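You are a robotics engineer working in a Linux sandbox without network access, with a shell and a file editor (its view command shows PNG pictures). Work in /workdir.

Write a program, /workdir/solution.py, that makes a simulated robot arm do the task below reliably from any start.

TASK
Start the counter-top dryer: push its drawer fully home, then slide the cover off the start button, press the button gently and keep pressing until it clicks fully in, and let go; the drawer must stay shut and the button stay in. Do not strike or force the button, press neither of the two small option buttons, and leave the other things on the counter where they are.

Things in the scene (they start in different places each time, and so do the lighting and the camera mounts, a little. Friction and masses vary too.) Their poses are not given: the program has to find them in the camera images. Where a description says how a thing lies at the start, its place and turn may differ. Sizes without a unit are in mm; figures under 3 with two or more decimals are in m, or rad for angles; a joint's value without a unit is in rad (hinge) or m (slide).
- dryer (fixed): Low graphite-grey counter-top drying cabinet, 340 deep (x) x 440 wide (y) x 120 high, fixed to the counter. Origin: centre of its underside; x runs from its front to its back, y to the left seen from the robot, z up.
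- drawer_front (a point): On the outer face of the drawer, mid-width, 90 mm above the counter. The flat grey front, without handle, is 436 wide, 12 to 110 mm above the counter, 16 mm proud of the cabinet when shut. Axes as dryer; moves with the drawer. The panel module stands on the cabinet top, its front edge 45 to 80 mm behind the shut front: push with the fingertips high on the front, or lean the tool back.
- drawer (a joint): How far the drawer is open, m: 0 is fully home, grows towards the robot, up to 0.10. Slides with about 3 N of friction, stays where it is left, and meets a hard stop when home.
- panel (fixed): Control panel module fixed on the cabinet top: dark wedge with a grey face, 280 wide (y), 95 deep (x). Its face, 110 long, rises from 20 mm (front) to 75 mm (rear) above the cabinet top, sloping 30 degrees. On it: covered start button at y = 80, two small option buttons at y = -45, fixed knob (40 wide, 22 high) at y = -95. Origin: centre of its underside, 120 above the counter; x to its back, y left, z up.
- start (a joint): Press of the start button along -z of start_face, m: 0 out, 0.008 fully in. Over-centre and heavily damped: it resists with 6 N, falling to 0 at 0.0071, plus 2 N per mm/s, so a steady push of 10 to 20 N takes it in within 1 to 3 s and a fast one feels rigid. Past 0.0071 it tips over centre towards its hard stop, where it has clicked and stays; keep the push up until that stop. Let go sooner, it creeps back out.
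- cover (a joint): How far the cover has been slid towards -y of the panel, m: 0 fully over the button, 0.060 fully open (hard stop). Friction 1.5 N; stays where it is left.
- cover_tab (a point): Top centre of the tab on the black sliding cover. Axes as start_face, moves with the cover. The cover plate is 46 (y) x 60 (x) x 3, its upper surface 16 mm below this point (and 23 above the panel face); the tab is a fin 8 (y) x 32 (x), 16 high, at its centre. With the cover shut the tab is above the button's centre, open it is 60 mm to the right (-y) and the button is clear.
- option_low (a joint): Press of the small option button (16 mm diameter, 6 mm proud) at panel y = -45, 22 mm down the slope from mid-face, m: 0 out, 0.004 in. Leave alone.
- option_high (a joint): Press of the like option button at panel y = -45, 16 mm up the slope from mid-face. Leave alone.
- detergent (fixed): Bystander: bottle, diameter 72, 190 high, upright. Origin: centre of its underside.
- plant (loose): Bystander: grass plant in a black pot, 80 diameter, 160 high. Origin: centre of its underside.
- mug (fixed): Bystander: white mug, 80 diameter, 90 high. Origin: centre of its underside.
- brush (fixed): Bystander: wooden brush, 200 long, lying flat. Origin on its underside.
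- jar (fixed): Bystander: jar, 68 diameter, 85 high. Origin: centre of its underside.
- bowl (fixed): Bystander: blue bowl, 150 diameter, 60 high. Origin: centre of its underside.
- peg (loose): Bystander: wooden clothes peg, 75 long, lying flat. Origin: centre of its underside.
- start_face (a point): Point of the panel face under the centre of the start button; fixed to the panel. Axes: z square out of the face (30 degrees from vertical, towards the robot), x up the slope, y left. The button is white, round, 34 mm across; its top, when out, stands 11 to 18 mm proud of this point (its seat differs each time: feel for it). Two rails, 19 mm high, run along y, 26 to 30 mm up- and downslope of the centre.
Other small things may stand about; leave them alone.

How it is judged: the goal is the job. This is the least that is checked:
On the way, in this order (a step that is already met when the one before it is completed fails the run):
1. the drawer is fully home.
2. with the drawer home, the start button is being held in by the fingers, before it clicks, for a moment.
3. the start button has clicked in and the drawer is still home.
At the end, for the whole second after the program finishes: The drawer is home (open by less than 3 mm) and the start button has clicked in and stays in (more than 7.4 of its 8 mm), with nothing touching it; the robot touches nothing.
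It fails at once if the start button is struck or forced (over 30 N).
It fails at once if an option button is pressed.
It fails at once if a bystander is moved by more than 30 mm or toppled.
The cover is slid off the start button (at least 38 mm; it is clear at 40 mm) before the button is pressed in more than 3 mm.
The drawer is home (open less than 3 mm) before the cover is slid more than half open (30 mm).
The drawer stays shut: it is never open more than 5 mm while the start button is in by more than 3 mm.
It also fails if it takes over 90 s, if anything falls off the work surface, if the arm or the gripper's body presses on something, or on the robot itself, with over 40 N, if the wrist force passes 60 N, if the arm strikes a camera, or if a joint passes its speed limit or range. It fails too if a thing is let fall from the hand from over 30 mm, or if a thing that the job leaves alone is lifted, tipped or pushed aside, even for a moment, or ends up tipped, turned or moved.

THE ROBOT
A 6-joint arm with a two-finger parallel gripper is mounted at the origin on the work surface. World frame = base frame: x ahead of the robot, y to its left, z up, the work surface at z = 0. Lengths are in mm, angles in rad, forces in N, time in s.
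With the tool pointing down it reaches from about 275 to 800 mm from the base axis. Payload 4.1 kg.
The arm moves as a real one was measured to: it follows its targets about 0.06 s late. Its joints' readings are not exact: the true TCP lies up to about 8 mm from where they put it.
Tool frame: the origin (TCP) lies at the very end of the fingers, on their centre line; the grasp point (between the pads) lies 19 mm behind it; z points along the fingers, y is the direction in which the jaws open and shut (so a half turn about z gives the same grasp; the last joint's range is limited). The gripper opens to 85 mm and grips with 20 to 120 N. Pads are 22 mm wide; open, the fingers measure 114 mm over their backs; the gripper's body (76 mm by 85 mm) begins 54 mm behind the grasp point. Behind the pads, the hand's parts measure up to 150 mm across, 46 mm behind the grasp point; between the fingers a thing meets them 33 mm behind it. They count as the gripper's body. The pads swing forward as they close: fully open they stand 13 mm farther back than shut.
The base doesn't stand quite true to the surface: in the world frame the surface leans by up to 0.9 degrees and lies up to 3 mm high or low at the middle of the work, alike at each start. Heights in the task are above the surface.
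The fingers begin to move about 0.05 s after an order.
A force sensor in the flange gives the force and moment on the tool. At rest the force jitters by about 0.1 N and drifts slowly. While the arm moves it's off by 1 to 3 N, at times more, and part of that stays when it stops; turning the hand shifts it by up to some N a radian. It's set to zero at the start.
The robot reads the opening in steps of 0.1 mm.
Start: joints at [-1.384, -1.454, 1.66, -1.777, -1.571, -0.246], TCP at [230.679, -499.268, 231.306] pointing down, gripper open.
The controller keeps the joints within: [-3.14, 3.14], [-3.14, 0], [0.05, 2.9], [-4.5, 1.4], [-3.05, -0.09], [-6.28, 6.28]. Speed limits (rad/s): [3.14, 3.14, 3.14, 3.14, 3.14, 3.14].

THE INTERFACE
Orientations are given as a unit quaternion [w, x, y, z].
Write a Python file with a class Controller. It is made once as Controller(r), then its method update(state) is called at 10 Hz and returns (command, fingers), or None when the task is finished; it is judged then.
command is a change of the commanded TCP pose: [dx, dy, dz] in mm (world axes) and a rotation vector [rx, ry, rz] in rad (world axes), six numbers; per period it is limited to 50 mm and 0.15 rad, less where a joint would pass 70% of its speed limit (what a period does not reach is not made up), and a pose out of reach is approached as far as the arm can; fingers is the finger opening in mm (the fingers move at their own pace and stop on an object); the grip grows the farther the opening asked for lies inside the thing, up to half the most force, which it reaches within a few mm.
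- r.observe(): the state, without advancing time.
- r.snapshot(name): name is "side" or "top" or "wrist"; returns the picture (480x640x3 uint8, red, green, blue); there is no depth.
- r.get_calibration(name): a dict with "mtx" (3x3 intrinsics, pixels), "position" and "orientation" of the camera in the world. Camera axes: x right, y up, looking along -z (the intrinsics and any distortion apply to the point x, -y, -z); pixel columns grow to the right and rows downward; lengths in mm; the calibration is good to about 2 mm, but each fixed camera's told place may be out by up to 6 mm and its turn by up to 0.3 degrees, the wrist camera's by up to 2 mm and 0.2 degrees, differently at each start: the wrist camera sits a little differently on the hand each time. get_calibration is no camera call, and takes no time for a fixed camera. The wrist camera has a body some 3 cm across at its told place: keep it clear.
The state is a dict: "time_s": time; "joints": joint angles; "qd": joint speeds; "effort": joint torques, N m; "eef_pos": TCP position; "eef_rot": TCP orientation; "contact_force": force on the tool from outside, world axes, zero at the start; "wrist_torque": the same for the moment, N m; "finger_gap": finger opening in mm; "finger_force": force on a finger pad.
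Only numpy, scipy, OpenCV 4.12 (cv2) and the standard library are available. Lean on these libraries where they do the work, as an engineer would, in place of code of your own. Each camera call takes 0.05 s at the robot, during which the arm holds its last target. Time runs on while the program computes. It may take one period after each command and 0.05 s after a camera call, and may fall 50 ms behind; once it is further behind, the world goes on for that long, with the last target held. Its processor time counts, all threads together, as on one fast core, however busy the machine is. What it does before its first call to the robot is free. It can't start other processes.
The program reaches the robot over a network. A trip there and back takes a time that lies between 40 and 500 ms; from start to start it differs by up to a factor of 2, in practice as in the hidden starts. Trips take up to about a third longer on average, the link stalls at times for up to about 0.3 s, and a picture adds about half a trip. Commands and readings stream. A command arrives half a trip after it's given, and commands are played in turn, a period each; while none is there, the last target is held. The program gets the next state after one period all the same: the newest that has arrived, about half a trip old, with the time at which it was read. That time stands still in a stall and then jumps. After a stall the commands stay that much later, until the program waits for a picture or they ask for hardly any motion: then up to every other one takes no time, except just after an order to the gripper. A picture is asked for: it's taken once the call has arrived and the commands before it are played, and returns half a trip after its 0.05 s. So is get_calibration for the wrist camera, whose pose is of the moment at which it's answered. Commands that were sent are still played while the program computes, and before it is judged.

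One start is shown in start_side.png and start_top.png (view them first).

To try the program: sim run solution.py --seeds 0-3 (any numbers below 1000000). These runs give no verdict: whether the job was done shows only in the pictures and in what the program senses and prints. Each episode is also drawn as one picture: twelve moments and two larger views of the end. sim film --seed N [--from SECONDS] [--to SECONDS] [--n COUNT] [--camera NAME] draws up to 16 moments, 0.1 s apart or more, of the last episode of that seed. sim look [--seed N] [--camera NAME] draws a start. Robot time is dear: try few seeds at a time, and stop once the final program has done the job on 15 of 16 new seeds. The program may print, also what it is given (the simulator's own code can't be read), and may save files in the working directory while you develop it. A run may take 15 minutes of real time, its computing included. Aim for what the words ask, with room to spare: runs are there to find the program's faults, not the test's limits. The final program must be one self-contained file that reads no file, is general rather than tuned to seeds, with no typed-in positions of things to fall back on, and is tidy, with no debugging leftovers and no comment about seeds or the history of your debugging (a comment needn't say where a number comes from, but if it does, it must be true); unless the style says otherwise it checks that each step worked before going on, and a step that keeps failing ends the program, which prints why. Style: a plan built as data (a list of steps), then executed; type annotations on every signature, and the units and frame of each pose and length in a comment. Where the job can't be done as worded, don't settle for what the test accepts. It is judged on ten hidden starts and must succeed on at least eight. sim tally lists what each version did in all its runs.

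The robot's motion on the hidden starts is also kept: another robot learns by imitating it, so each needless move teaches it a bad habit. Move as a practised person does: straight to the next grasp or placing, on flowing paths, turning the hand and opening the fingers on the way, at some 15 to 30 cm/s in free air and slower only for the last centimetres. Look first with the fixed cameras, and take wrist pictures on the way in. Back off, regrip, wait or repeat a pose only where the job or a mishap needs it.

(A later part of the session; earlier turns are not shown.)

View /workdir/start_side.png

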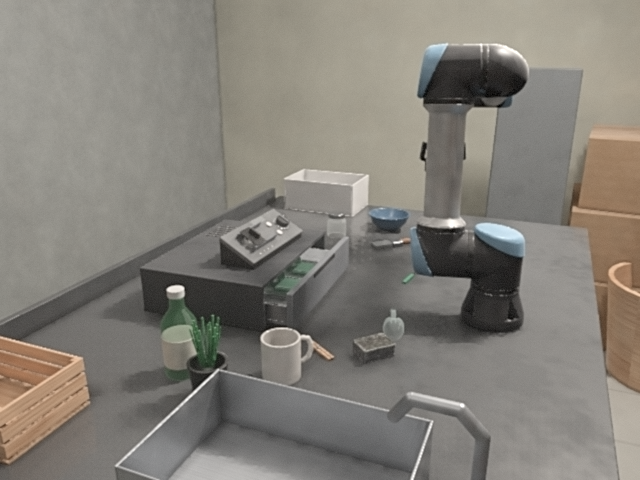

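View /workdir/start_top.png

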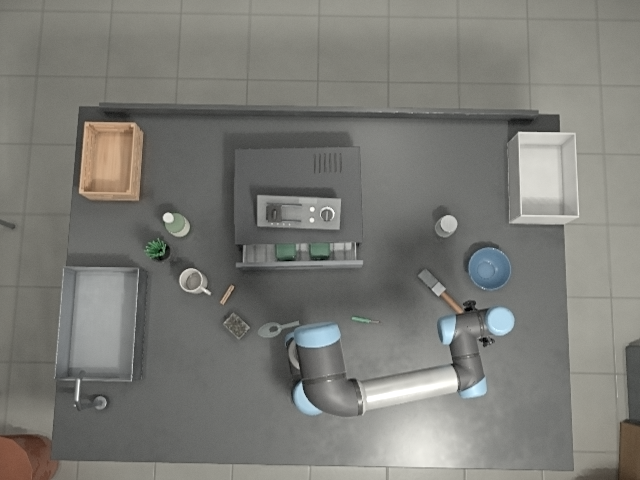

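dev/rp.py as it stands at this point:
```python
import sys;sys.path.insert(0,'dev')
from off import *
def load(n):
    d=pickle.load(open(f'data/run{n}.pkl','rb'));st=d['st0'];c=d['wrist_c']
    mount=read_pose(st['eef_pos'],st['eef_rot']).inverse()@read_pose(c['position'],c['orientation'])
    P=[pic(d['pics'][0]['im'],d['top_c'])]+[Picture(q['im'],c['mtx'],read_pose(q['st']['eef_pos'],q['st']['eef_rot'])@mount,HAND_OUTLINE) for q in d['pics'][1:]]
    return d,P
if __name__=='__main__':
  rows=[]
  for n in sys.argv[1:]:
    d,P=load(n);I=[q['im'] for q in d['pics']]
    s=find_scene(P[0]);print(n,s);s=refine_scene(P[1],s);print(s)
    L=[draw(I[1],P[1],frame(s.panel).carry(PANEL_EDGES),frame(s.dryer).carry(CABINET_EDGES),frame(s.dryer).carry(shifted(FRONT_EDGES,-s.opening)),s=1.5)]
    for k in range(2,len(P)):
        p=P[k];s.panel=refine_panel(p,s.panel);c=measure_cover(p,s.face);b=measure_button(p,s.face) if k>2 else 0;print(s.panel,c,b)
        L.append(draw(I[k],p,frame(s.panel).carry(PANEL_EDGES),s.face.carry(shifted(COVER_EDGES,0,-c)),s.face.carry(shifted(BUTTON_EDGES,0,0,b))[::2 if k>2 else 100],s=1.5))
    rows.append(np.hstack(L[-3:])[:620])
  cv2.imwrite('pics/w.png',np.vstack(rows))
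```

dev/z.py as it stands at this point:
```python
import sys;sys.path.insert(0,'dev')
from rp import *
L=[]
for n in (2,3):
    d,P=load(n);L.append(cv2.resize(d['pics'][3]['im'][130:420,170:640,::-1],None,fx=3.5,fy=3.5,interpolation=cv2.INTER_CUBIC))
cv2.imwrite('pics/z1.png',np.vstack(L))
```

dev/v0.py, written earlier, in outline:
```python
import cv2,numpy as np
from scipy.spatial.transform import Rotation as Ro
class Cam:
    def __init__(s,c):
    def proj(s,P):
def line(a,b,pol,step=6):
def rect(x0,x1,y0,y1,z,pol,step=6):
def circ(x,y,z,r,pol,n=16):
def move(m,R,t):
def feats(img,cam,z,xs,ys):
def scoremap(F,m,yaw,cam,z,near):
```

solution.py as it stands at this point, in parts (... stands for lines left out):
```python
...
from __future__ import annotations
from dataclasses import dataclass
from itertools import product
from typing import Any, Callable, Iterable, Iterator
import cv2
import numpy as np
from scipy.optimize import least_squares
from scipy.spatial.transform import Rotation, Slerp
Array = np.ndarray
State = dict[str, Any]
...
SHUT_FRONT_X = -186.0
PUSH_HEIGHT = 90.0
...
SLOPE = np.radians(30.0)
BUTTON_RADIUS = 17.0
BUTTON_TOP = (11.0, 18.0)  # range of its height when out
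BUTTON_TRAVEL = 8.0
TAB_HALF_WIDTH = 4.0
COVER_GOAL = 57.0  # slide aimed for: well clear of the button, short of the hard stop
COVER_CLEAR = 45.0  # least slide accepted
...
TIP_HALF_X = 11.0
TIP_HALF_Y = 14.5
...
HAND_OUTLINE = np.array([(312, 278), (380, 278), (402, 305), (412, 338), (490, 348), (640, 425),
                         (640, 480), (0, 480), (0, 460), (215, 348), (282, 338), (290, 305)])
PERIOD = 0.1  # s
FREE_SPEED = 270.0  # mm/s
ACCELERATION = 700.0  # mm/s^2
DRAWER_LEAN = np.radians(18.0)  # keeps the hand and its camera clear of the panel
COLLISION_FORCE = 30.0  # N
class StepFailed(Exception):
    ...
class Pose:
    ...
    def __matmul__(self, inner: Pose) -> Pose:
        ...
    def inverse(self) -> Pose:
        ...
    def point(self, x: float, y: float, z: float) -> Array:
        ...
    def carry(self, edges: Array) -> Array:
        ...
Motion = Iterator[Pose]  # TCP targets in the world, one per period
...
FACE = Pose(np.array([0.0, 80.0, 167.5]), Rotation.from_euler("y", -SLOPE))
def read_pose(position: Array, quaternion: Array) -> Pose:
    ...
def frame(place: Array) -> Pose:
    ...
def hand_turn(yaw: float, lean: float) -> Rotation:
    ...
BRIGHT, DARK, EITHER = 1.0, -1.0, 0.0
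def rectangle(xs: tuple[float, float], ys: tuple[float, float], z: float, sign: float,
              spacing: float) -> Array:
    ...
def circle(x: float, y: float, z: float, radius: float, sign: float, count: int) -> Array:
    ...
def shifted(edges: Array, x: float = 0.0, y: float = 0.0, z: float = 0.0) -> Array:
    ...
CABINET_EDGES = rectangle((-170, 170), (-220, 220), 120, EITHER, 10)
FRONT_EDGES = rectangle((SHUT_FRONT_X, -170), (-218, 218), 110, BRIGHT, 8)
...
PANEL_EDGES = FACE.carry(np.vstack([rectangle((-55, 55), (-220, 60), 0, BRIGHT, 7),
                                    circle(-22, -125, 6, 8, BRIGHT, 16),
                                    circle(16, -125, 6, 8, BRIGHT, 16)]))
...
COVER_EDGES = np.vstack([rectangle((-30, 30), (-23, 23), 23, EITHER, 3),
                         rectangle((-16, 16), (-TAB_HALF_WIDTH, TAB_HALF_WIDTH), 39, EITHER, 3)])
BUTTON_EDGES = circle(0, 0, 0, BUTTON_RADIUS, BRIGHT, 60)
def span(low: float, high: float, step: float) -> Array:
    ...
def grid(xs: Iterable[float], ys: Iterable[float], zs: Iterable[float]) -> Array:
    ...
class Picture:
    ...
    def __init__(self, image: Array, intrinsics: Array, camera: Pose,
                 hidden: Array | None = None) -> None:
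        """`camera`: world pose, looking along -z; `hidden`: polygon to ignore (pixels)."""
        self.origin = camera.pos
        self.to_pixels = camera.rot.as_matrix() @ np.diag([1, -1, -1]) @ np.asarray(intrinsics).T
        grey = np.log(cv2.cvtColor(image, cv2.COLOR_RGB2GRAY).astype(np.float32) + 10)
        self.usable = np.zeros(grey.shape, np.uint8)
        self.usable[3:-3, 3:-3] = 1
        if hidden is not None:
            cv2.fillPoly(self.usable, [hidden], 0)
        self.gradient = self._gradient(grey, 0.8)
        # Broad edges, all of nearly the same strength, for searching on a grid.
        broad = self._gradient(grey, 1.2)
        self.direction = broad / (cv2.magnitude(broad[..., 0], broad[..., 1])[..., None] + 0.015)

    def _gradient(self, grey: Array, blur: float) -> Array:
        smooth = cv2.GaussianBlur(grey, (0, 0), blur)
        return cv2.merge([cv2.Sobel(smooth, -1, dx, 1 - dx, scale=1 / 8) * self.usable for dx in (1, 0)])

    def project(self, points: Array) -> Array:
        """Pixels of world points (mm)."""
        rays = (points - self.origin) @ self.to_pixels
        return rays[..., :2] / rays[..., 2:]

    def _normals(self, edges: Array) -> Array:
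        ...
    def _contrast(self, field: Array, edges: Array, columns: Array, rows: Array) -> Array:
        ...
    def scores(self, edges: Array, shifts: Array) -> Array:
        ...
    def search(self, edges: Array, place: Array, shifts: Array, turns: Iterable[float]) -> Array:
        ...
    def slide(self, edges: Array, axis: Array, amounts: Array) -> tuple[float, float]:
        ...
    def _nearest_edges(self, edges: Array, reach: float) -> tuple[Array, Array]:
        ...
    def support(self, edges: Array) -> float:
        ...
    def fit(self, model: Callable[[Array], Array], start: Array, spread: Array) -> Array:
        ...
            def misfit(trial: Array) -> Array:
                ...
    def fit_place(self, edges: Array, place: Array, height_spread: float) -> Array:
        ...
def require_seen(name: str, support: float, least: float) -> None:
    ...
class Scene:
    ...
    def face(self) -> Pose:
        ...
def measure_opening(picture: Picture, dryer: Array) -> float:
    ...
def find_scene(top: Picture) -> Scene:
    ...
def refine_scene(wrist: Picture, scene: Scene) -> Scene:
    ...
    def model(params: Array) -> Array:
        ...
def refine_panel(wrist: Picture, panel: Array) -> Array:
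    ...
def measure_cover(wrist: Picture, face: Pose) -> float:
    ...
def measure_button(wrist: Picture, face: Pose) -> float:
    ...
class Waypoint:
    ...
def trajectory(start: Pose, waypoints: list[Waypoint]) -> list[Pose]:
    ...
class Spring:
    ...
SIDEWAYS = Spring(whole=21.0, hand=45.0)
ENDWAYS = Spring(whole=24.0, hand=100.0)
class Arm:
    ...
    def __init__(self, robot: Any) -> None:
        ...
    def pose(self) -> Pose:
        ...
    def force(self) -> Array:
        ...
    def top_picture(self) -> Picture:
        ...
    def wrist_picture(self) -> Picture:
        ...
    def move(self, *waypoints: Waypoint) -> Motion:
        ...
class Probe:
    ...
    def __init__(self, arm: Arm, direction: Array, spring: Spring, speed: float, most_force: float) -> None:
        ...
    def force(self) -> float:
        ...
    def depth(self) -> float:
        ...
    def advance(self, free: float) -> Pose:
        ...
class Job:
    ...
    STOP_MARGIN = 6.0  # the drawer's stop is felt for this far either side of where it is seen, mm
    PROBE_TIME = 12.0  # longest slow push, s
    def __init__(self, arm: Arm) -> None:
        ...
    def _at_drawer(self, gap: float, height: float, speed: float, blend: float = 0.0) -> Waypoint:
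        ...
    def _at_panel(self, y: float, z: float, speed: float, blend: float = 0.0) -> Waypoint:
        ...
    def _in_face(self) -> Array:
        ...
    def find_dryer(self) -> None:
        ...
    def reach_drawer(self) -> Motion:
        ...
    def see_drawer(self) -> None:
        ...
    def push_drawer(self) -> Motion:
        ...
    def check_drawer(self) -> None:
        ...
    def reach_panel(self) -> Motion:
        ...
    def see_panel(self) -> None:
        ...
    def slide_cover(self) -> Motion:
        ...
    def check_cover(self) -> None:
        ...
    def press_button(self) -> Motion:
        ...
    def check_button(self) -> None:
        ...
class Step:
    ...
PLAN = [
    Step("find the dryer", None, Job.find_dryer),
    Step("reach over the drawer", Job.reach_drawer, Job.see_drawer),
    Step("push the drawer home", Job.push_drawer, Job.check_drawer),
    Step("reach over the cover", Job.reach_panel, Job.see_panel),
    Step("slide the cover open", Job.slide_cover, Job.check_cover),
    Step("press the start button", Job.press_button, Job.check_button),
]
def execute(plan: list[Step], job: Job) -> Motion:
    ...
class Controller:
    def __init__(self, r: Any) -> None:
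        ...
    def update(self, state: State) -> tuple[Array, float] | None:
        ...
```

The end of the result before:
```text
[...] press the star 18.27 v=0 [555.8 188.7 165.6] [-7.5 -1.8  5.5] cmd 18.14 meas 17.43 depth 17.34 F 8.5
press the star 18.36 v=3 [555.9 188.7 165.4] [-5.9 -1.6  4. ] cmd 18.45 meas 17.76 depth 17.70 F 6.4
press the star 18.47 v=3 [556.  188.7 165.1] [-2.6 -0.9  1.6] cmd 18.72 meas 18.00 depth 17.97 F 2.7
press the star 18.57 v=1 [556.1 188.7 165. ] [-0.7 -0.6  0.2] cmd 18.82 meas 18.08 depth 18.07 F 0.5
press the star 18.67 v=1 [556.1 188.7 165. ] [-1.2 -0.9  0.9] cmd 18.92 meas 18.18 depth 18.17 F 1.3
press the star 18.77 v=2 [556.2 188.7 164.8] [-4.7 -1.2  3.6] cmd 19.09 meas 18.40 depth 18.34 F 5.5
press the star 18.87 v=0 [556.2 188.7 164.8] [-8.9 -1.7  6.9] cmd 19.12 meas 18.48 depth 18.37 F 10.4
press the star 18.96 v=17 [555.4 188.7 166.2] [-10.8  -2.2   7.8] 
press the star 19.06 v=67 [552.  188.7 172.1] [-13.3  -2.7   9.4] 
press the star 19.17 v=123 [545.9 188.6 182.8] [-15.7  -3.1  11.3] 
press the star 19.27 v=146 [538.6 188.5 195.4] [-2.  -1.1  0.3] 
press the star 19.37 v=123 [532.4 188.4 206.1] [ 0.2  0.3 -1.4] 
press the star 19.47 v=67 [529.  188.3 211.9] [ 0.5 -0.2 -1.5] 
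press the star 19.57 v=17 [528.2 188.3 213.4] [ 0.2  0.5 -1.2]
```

```bash
cd /workdir; cat > dev/z.py <<'E'
import sys;sys.path.insert(0,'dev')
from rp import *
rows=[]
for n in (6,7,18):
    d,P=load(n);rows.append(np.hstack([q['im'][:420,:,::-1] for q in d['pics'][1:]]))
d,P=load(19);a=d['pics'][1]['im'][:420,:,::-1];rows.append(np.hstack([a,d['pics'][0]['im'][:420,:,::-1],a*0,a*0]))
cv2.imwrite('pics/z1.png',np.vstack(rows))
E
python3 dev/z.py
```

View /workdir/pics/z1.png

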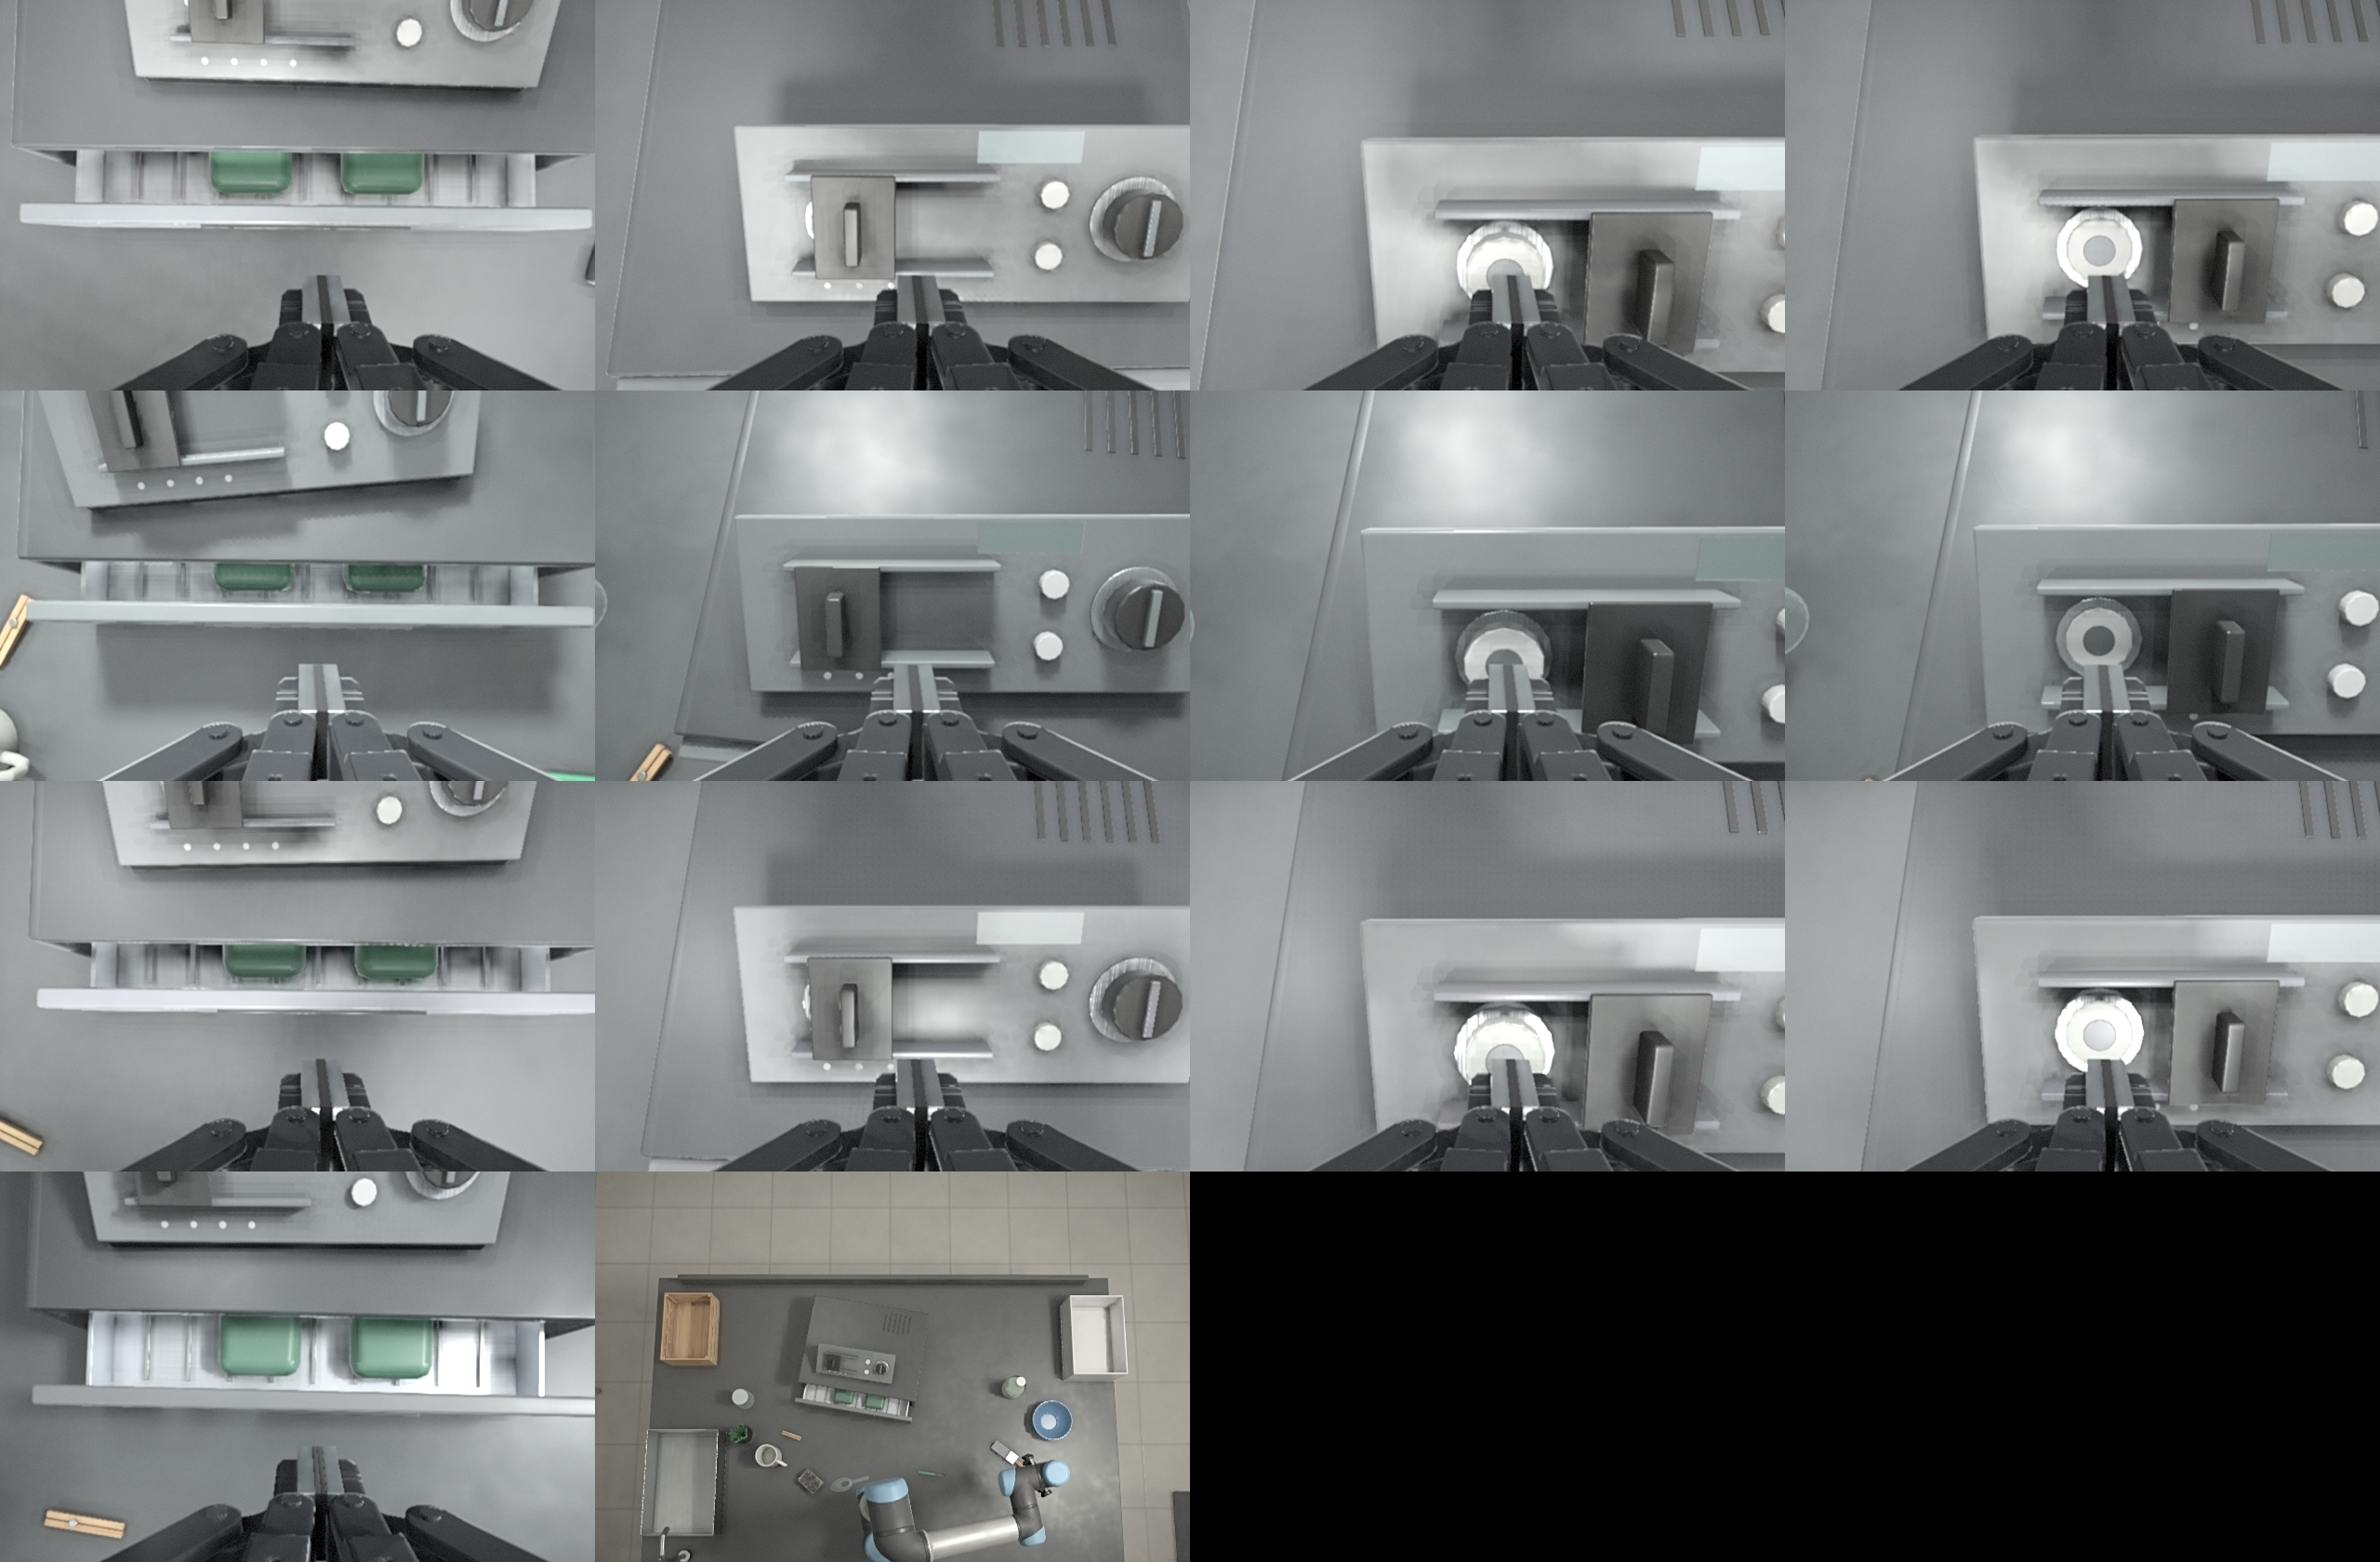

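```bash
cd /workdir; cat > dev/z.py <<'E'
import sys;sys.path.insert(0,'dev')
from rp import *
rows=[]
for n,k in ((6,2),(18,2),(18,4)):
    d,P=load(n);face=frame(d['scene']['panel'])@FACE
    X,Y=np.meshgrid(np.arange(65,-65,-1/6),np.arange(70,-230,-1/6),indexing='ij')
    uv=P[k].project(face.pos+face.rot.apply(np.stack([X,Y,0*X],-1).reshape(-1,3))).reshape(*X.shape,2).astype(np.float32)
    im=cv2.remap(d['pics'][k]['im'][...,::-1].copy(),uv,None,cv2.INTER_CUBIC)
    rows.append(im)
cv2.imwrite('pics/z1.png',np.vstack(rows[:2]))
E
python3 dev/z.py
```

View /workdir/pics/z1.png

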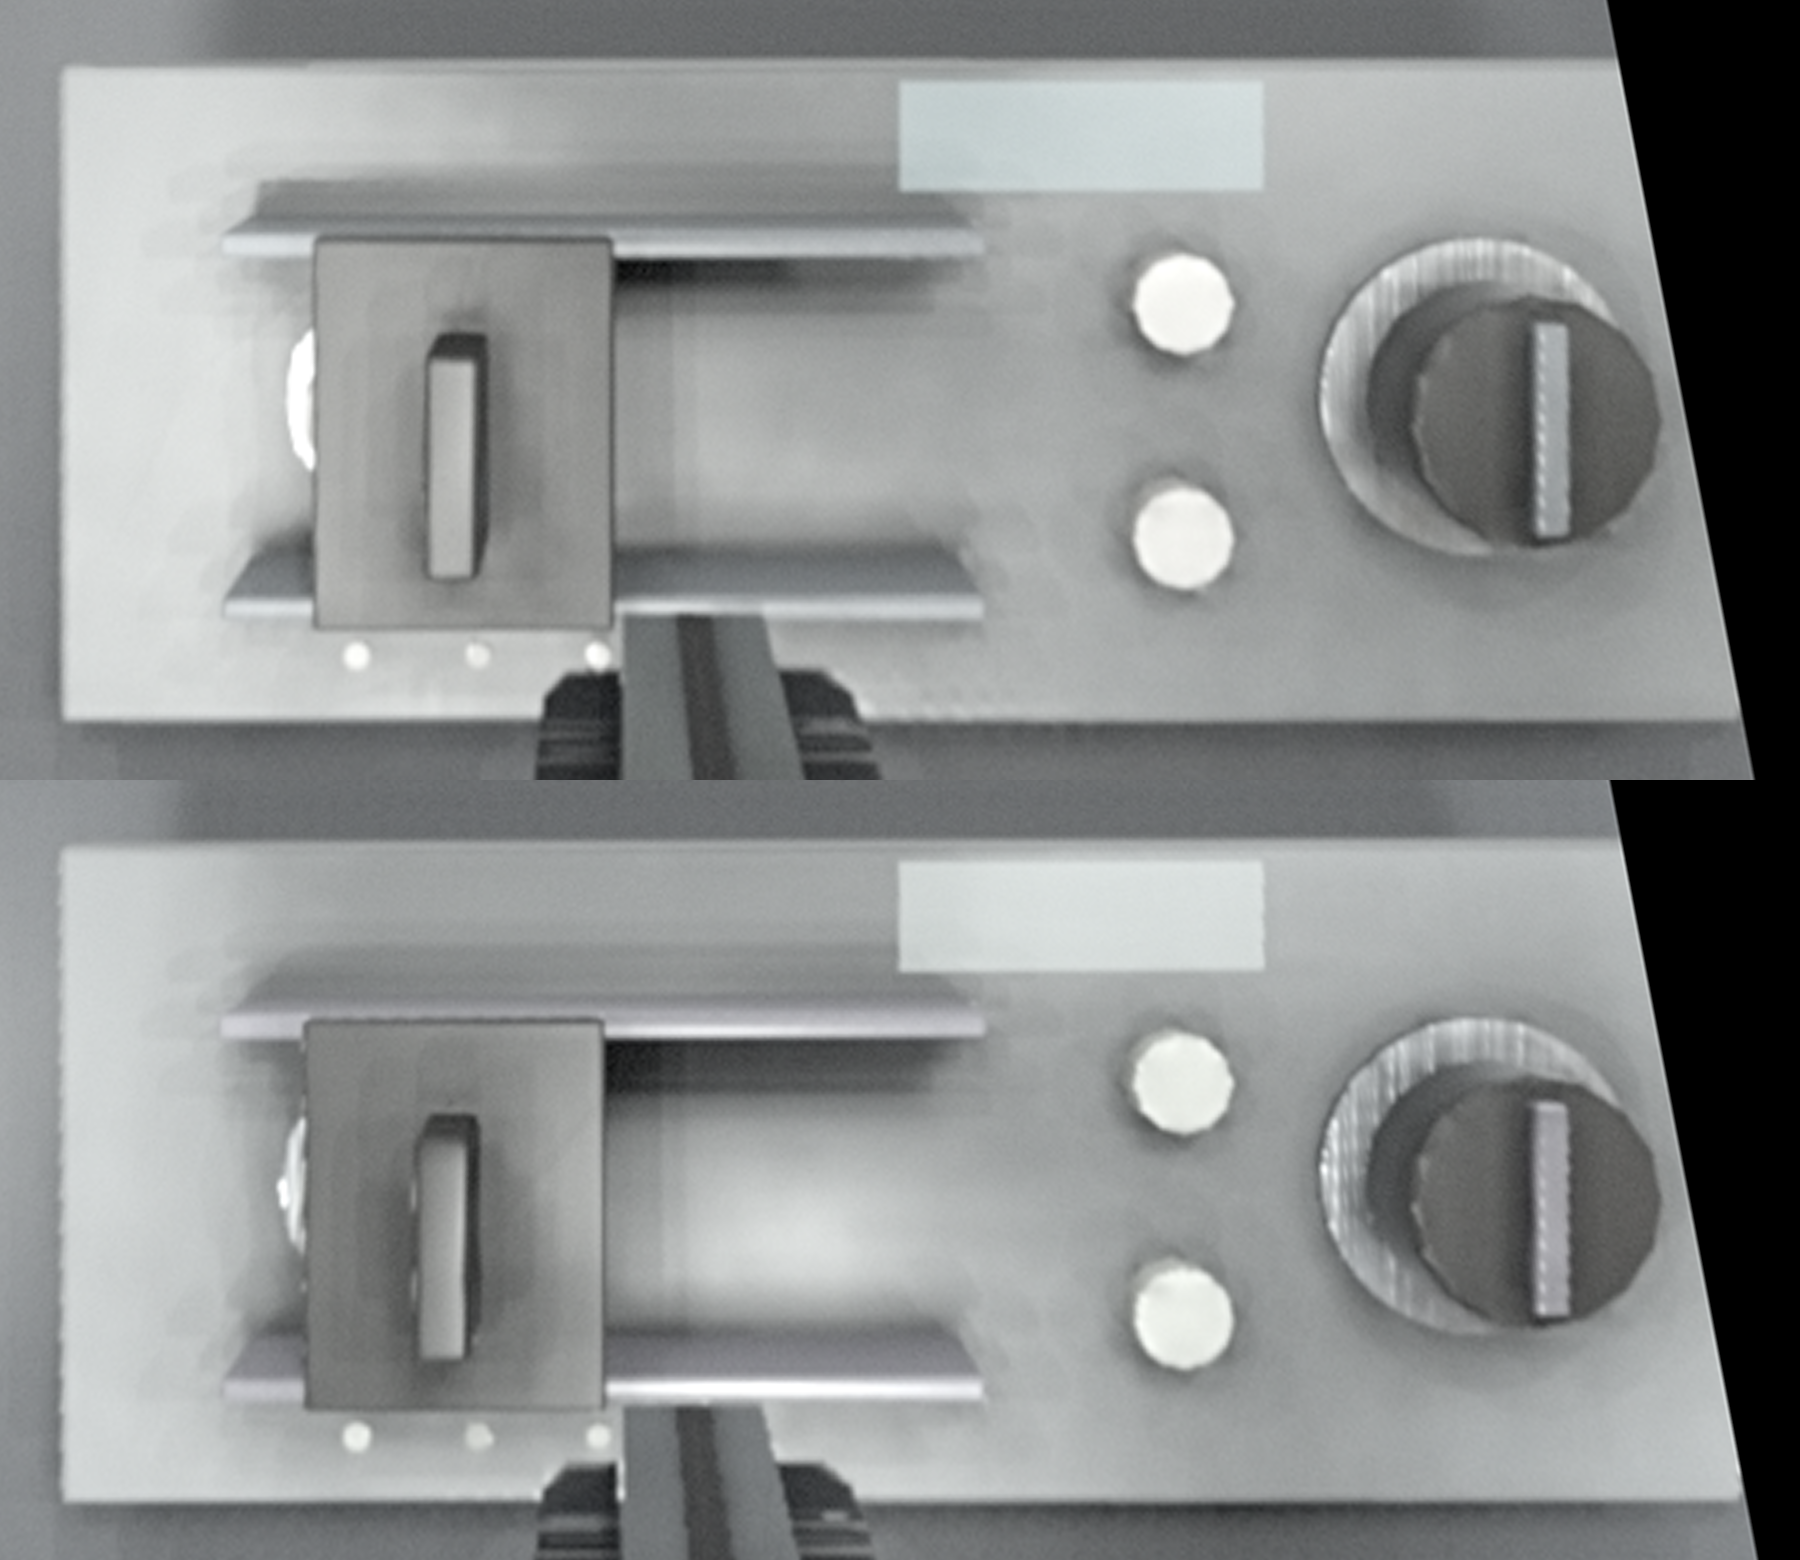

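```bash
cd /workdir; python3 - <<'E'
s=open('solution.py').read()
a=s.index("        grey = np.log(");b=s.index("    def project(")
s=s[:a]+'''        grey = cv2.cvtColor(image, cv2.COLOR_RGB2GRAY).astype(np.float32)
        self.usable = np.zeros(grey.shape, np.uint8)
        self.usable[3:-3, 3:-3] = 1
        if hidden is not None:
            cv2.fillPoly(self.usable, [hidden], 0)
        self.gradient = self._gradient(grey, 0.8)
        # Broad edges, all of nearly the same strength, for searching on a grid.
        broad = self._gradient(grey, 1.2)
        self.direction = broad / (cv2.magnitude(broad[..., 0], broad[..., 1])[..., None] + 0.015)

    def _gradient(self, grey: Array, blur: float) -> Array:
        """Change of brightness per pixel, as a share of the brightness nearby."""
        smooth = cv2.GaussianBlur(grey, (0, 0), blur)
        weight = self.usable / (cv2.blur(grey, (21, 21)) + 10)
        return cv2.merge([cv2.Sobel(smooth, -1, dx, 1 - dx, scale=1 / 8) * weight for dx in (1, 0)])

'''+s[b:]
open('solution.py','w').write(s)
E
cat > dev/ba.py <<'E'
import sys;sys.path.insert(0,'dev')
from rp import *
from v0 import line
names='xtop ztop xbot yleft yright dx0 dx1 dy0 dy1 ry0 ry1 ledx ledy ledr optr dot covx'.split()
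g0=np.array([55,-2,-55,60,-220,33,51,-140,-80,-88,28,-44,10,2.2,8,8,30.])
sg=np.array([3,3,3,3,3,3,3,3,3,3,3,3,3,1,.5,2,1])
def ln(a,b,pol,n):
    a,b=np.array(a,float),np.array(b,float);t=(np.arange(n)+.5)/n
    return np.c_[a+t[:,None]*(b-a),np.tile((b-a)/np.linalg.norm(b-a),(n,1)),np.full(n,pol)]
def rc(x0,x1,y0,y1,z,pol,nx,ny): return [ln((x0,y0,z),(x1,y0,z),pol,nx),ln((x1,y0,z),(x1,y1,z),pol,ny),ln((x1,y1,z),(x0,y1,z),pol,nx),ln((x0,y1,z),(x0,y0,z),pol,ny)]
def model(g,q,btn):
    G=dict(zip(names,g));c=q[6]
    E=[ln((G['xtop'],-220,G['ztop']),(G['xtop'],60,G['ztop']),0,30),ln((G['xbot'],60,0),(G['xbot'],-220,0),0,30),ln((55,G['yleft'],0),(-55,G['yleft'],0),0,20),ln((-55,G['yright'],0),(55,G['yright'],0),0,20)]
    E+=rc(G['dx0'],G['dx1'],G['dy0'],G['dy1'],0.3,0,6,12)
    E+=[ln((26,28,19),(26,-88,19),1,20)]+[ln((26,G['ry0'],19),(30,G['ry0'],19),1,2),ln((30,G['ry1'],19),(26,G['ry1'],19),1,2),ln((-30,G['ry0'],19),(-26,G['ry0'],19),1,2),ln((-26,G['ry1'],19),(-30,G['ry1'],19),1,2)]
    E+=[circle(G['ledx'],G['ledy']-20*i,.5,G['ledr'],1,6) for i in range(4)]
    E+=[circle(x,-125,6,G['optr'],1,20) for x in(-22,16)]
    E+=rc(-G['covx'],G['covx'],-23-c,23-c,22.5,-1,15,12)
    if btn: E+=[circle(0,0,q[7],G['dot'],-1,24),circle(0,0,q[7],16.8,1,24)]
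    return np.vstack(E)
V=[]
for n in (2,3,6,7,18):
    d,P=load(n);s=refine_scene(P[1],find_scene(P[0]));pan=refine_panel(P[2],s.panel);face=frame(pan)@FACE
    for k in range(2,len(P)):
        c=measure_cover(P[k],face)
        h=0
        if k>2:
            e=np.vstack([circle(0,0,0,8,-1,24),circle(0,0,0,16.8,1,24)]);h=P[k].slide(face.carry(e),face.rot.apply([0,0,1]),span(0,22,.25))[0]
        V.append(dict(n=n,k=k,p=P[k],face=face,q=np.r_[np.zeros(6),c,h],im=d['pics'][k]['im'],d=d))
def W(v,g,q): return (v['face']@Pose(q[:3],Rotation.from_rotvec(q[3:6]))).carry(model(g,q,v['k']>2))
g=g0.copy()
for reach in (5,3,2,2):
    for v in V:
        e=W(v,g,v['q']);o,cl=v['p']._nearest_edges(e,reach);v['cl']=cl;v['nr']=v['p']._normals(e)[cl];v['t']=v['p'].project(e[cl,:3])+o[cl,None]*v['nr']
    def rv(v,g,q): return np.r_[((v['p'].project(W(v,g,q)[v['cl'],:3])-v['t'])*v['nr']).sum(1),q[3:6]/.015,q[7]*1e-3]
    def f(x): return np.concatenate([rv(v,x[:len(g0)],x[len(g0)+8*i:][:8]) for i,v in enumerate(V)]+[(x[:len(g0)]-g0)/sg*.3])
    x=least_squares(f,np.r_[g,np.concatenate([v['q'] for v in V])],loss='cauchy',f_scale=.6,x_scale='jac',max_nfev=8).x
    g=x[:len(g0)]
    for i,v in enumerate(V): v['q']=x[len(g0)+8*i:][:8]
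print(dict(zip(names,g.round(2).tolist())))
for v in V:
    felt=''
    L=[l for l in v['d']['log'] if l['pr'] is not None and 'press' in l['step']]
    l=[l for l in L if l['pr'][2]>5][0];q=v['q'];F=v['face']@Pose(q[:3],Rotation.from_rotvec(q[3:6]))
    print(v['n'],v['k'],q[:3],np.degrees(q[3:6]),q[6:],np.median(abs(rv(v,g,q))).round(2),'felt',F.inverse().point(*l['st']['eef_pos']))
E
time python3 dev/ba.py
```

```text
{'xtop': 55.11, 'ztop': -2.42, 'xbot': -54.83, 'yleft': 59.83, 'yright': -220.0, 'dx0': 33.39, 'dx1': 51.52, 'dy0': -140.29, 'dy1': -80.01, 'ry0': -89.12, 'ry1': 28.07, 'ledx': -43.73, 'ledy': 10.13, 'ledr': 2.2, 'optr': 7.98, 'dot': 8.07, 'covx': 29.52}
2 2 [-0.1   0.21  0.34] [-0.18 -0.36  0.14] [5.55 0.  ] 0.34 felt [-0.39  0.8  12.34]
2 3 [-0.53  0.2   0.34] [-0.09 -0.12  0.13] [59.23 14.26] 0.19 felt [-0.02  0.83 12.33]
3 2 [-0.19  0.08 -0.14] [-0.12 -0.    0.03] [ 2.61 -0.  ] 0.22 felt [ 0.16 -0.27 12.33]
3 3 [-0.41  0.01 -0.09] [-0.19  0.06 -0.06] [58.58 15.36] 0.2 felt [ 0.37 -0.22 12.28]
6 2 [-0.08  0.2   0.21] [-0.12 -0.06  0.01] [9.72 0.  ] 0.19 felt [ 0.13 -0.21 11.95]
6 3 [-0.71  0.27  0.74] [-0.06  0.01 -0.04] [54.02 14.48] 0.16 felt [ 0.75 -0.27 11.42]
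6 4 [-1.26 -0.11  0.55] [-0.4  -0.11 -0.01] [54.73  8.19] 0.18 felt [ 1.33  0.04 11.6 ]
7 2 [-0.42  0.36 -0.38] [-0.38  0.08  0.14] [1.32 0.  ] 0.26 felt [ 0.48 -0.46 13.12]
7 3 [-0.67  0.47  0.29] [-0.47  0.02  0.08] [54.14 14.68] 0.31 felt [ 0.75 -0.58 12.45]
7 4 [-0.88 -0.14 -0.01] [-0.21 -0.95  0.14] [54.65  8.67] 0.3 felt [ 1.17  0.08 12.73]
18 2 [-0.23  0.2   0.1 ] [-0.19 -0.2   0.08] [ 8.52 -0.  ] 0.17 felt [ 0.51 -0.17 16.54]
18 3 [-0.99  0.5   0.83] [ 0.06 -0.24 -0.04] [ 54.02 -17.16] 0.17 felt [ 1.28 -0.39 15.81]
18 4 [-0.86  0.01  0.96] [-0.29 -0.41 -0.12] [54.7  12.23] 0.24 felt [ 1.2   0.01 15.67]

real	0m26.094s
user	0m30.798s
sys	0m0.584s
```

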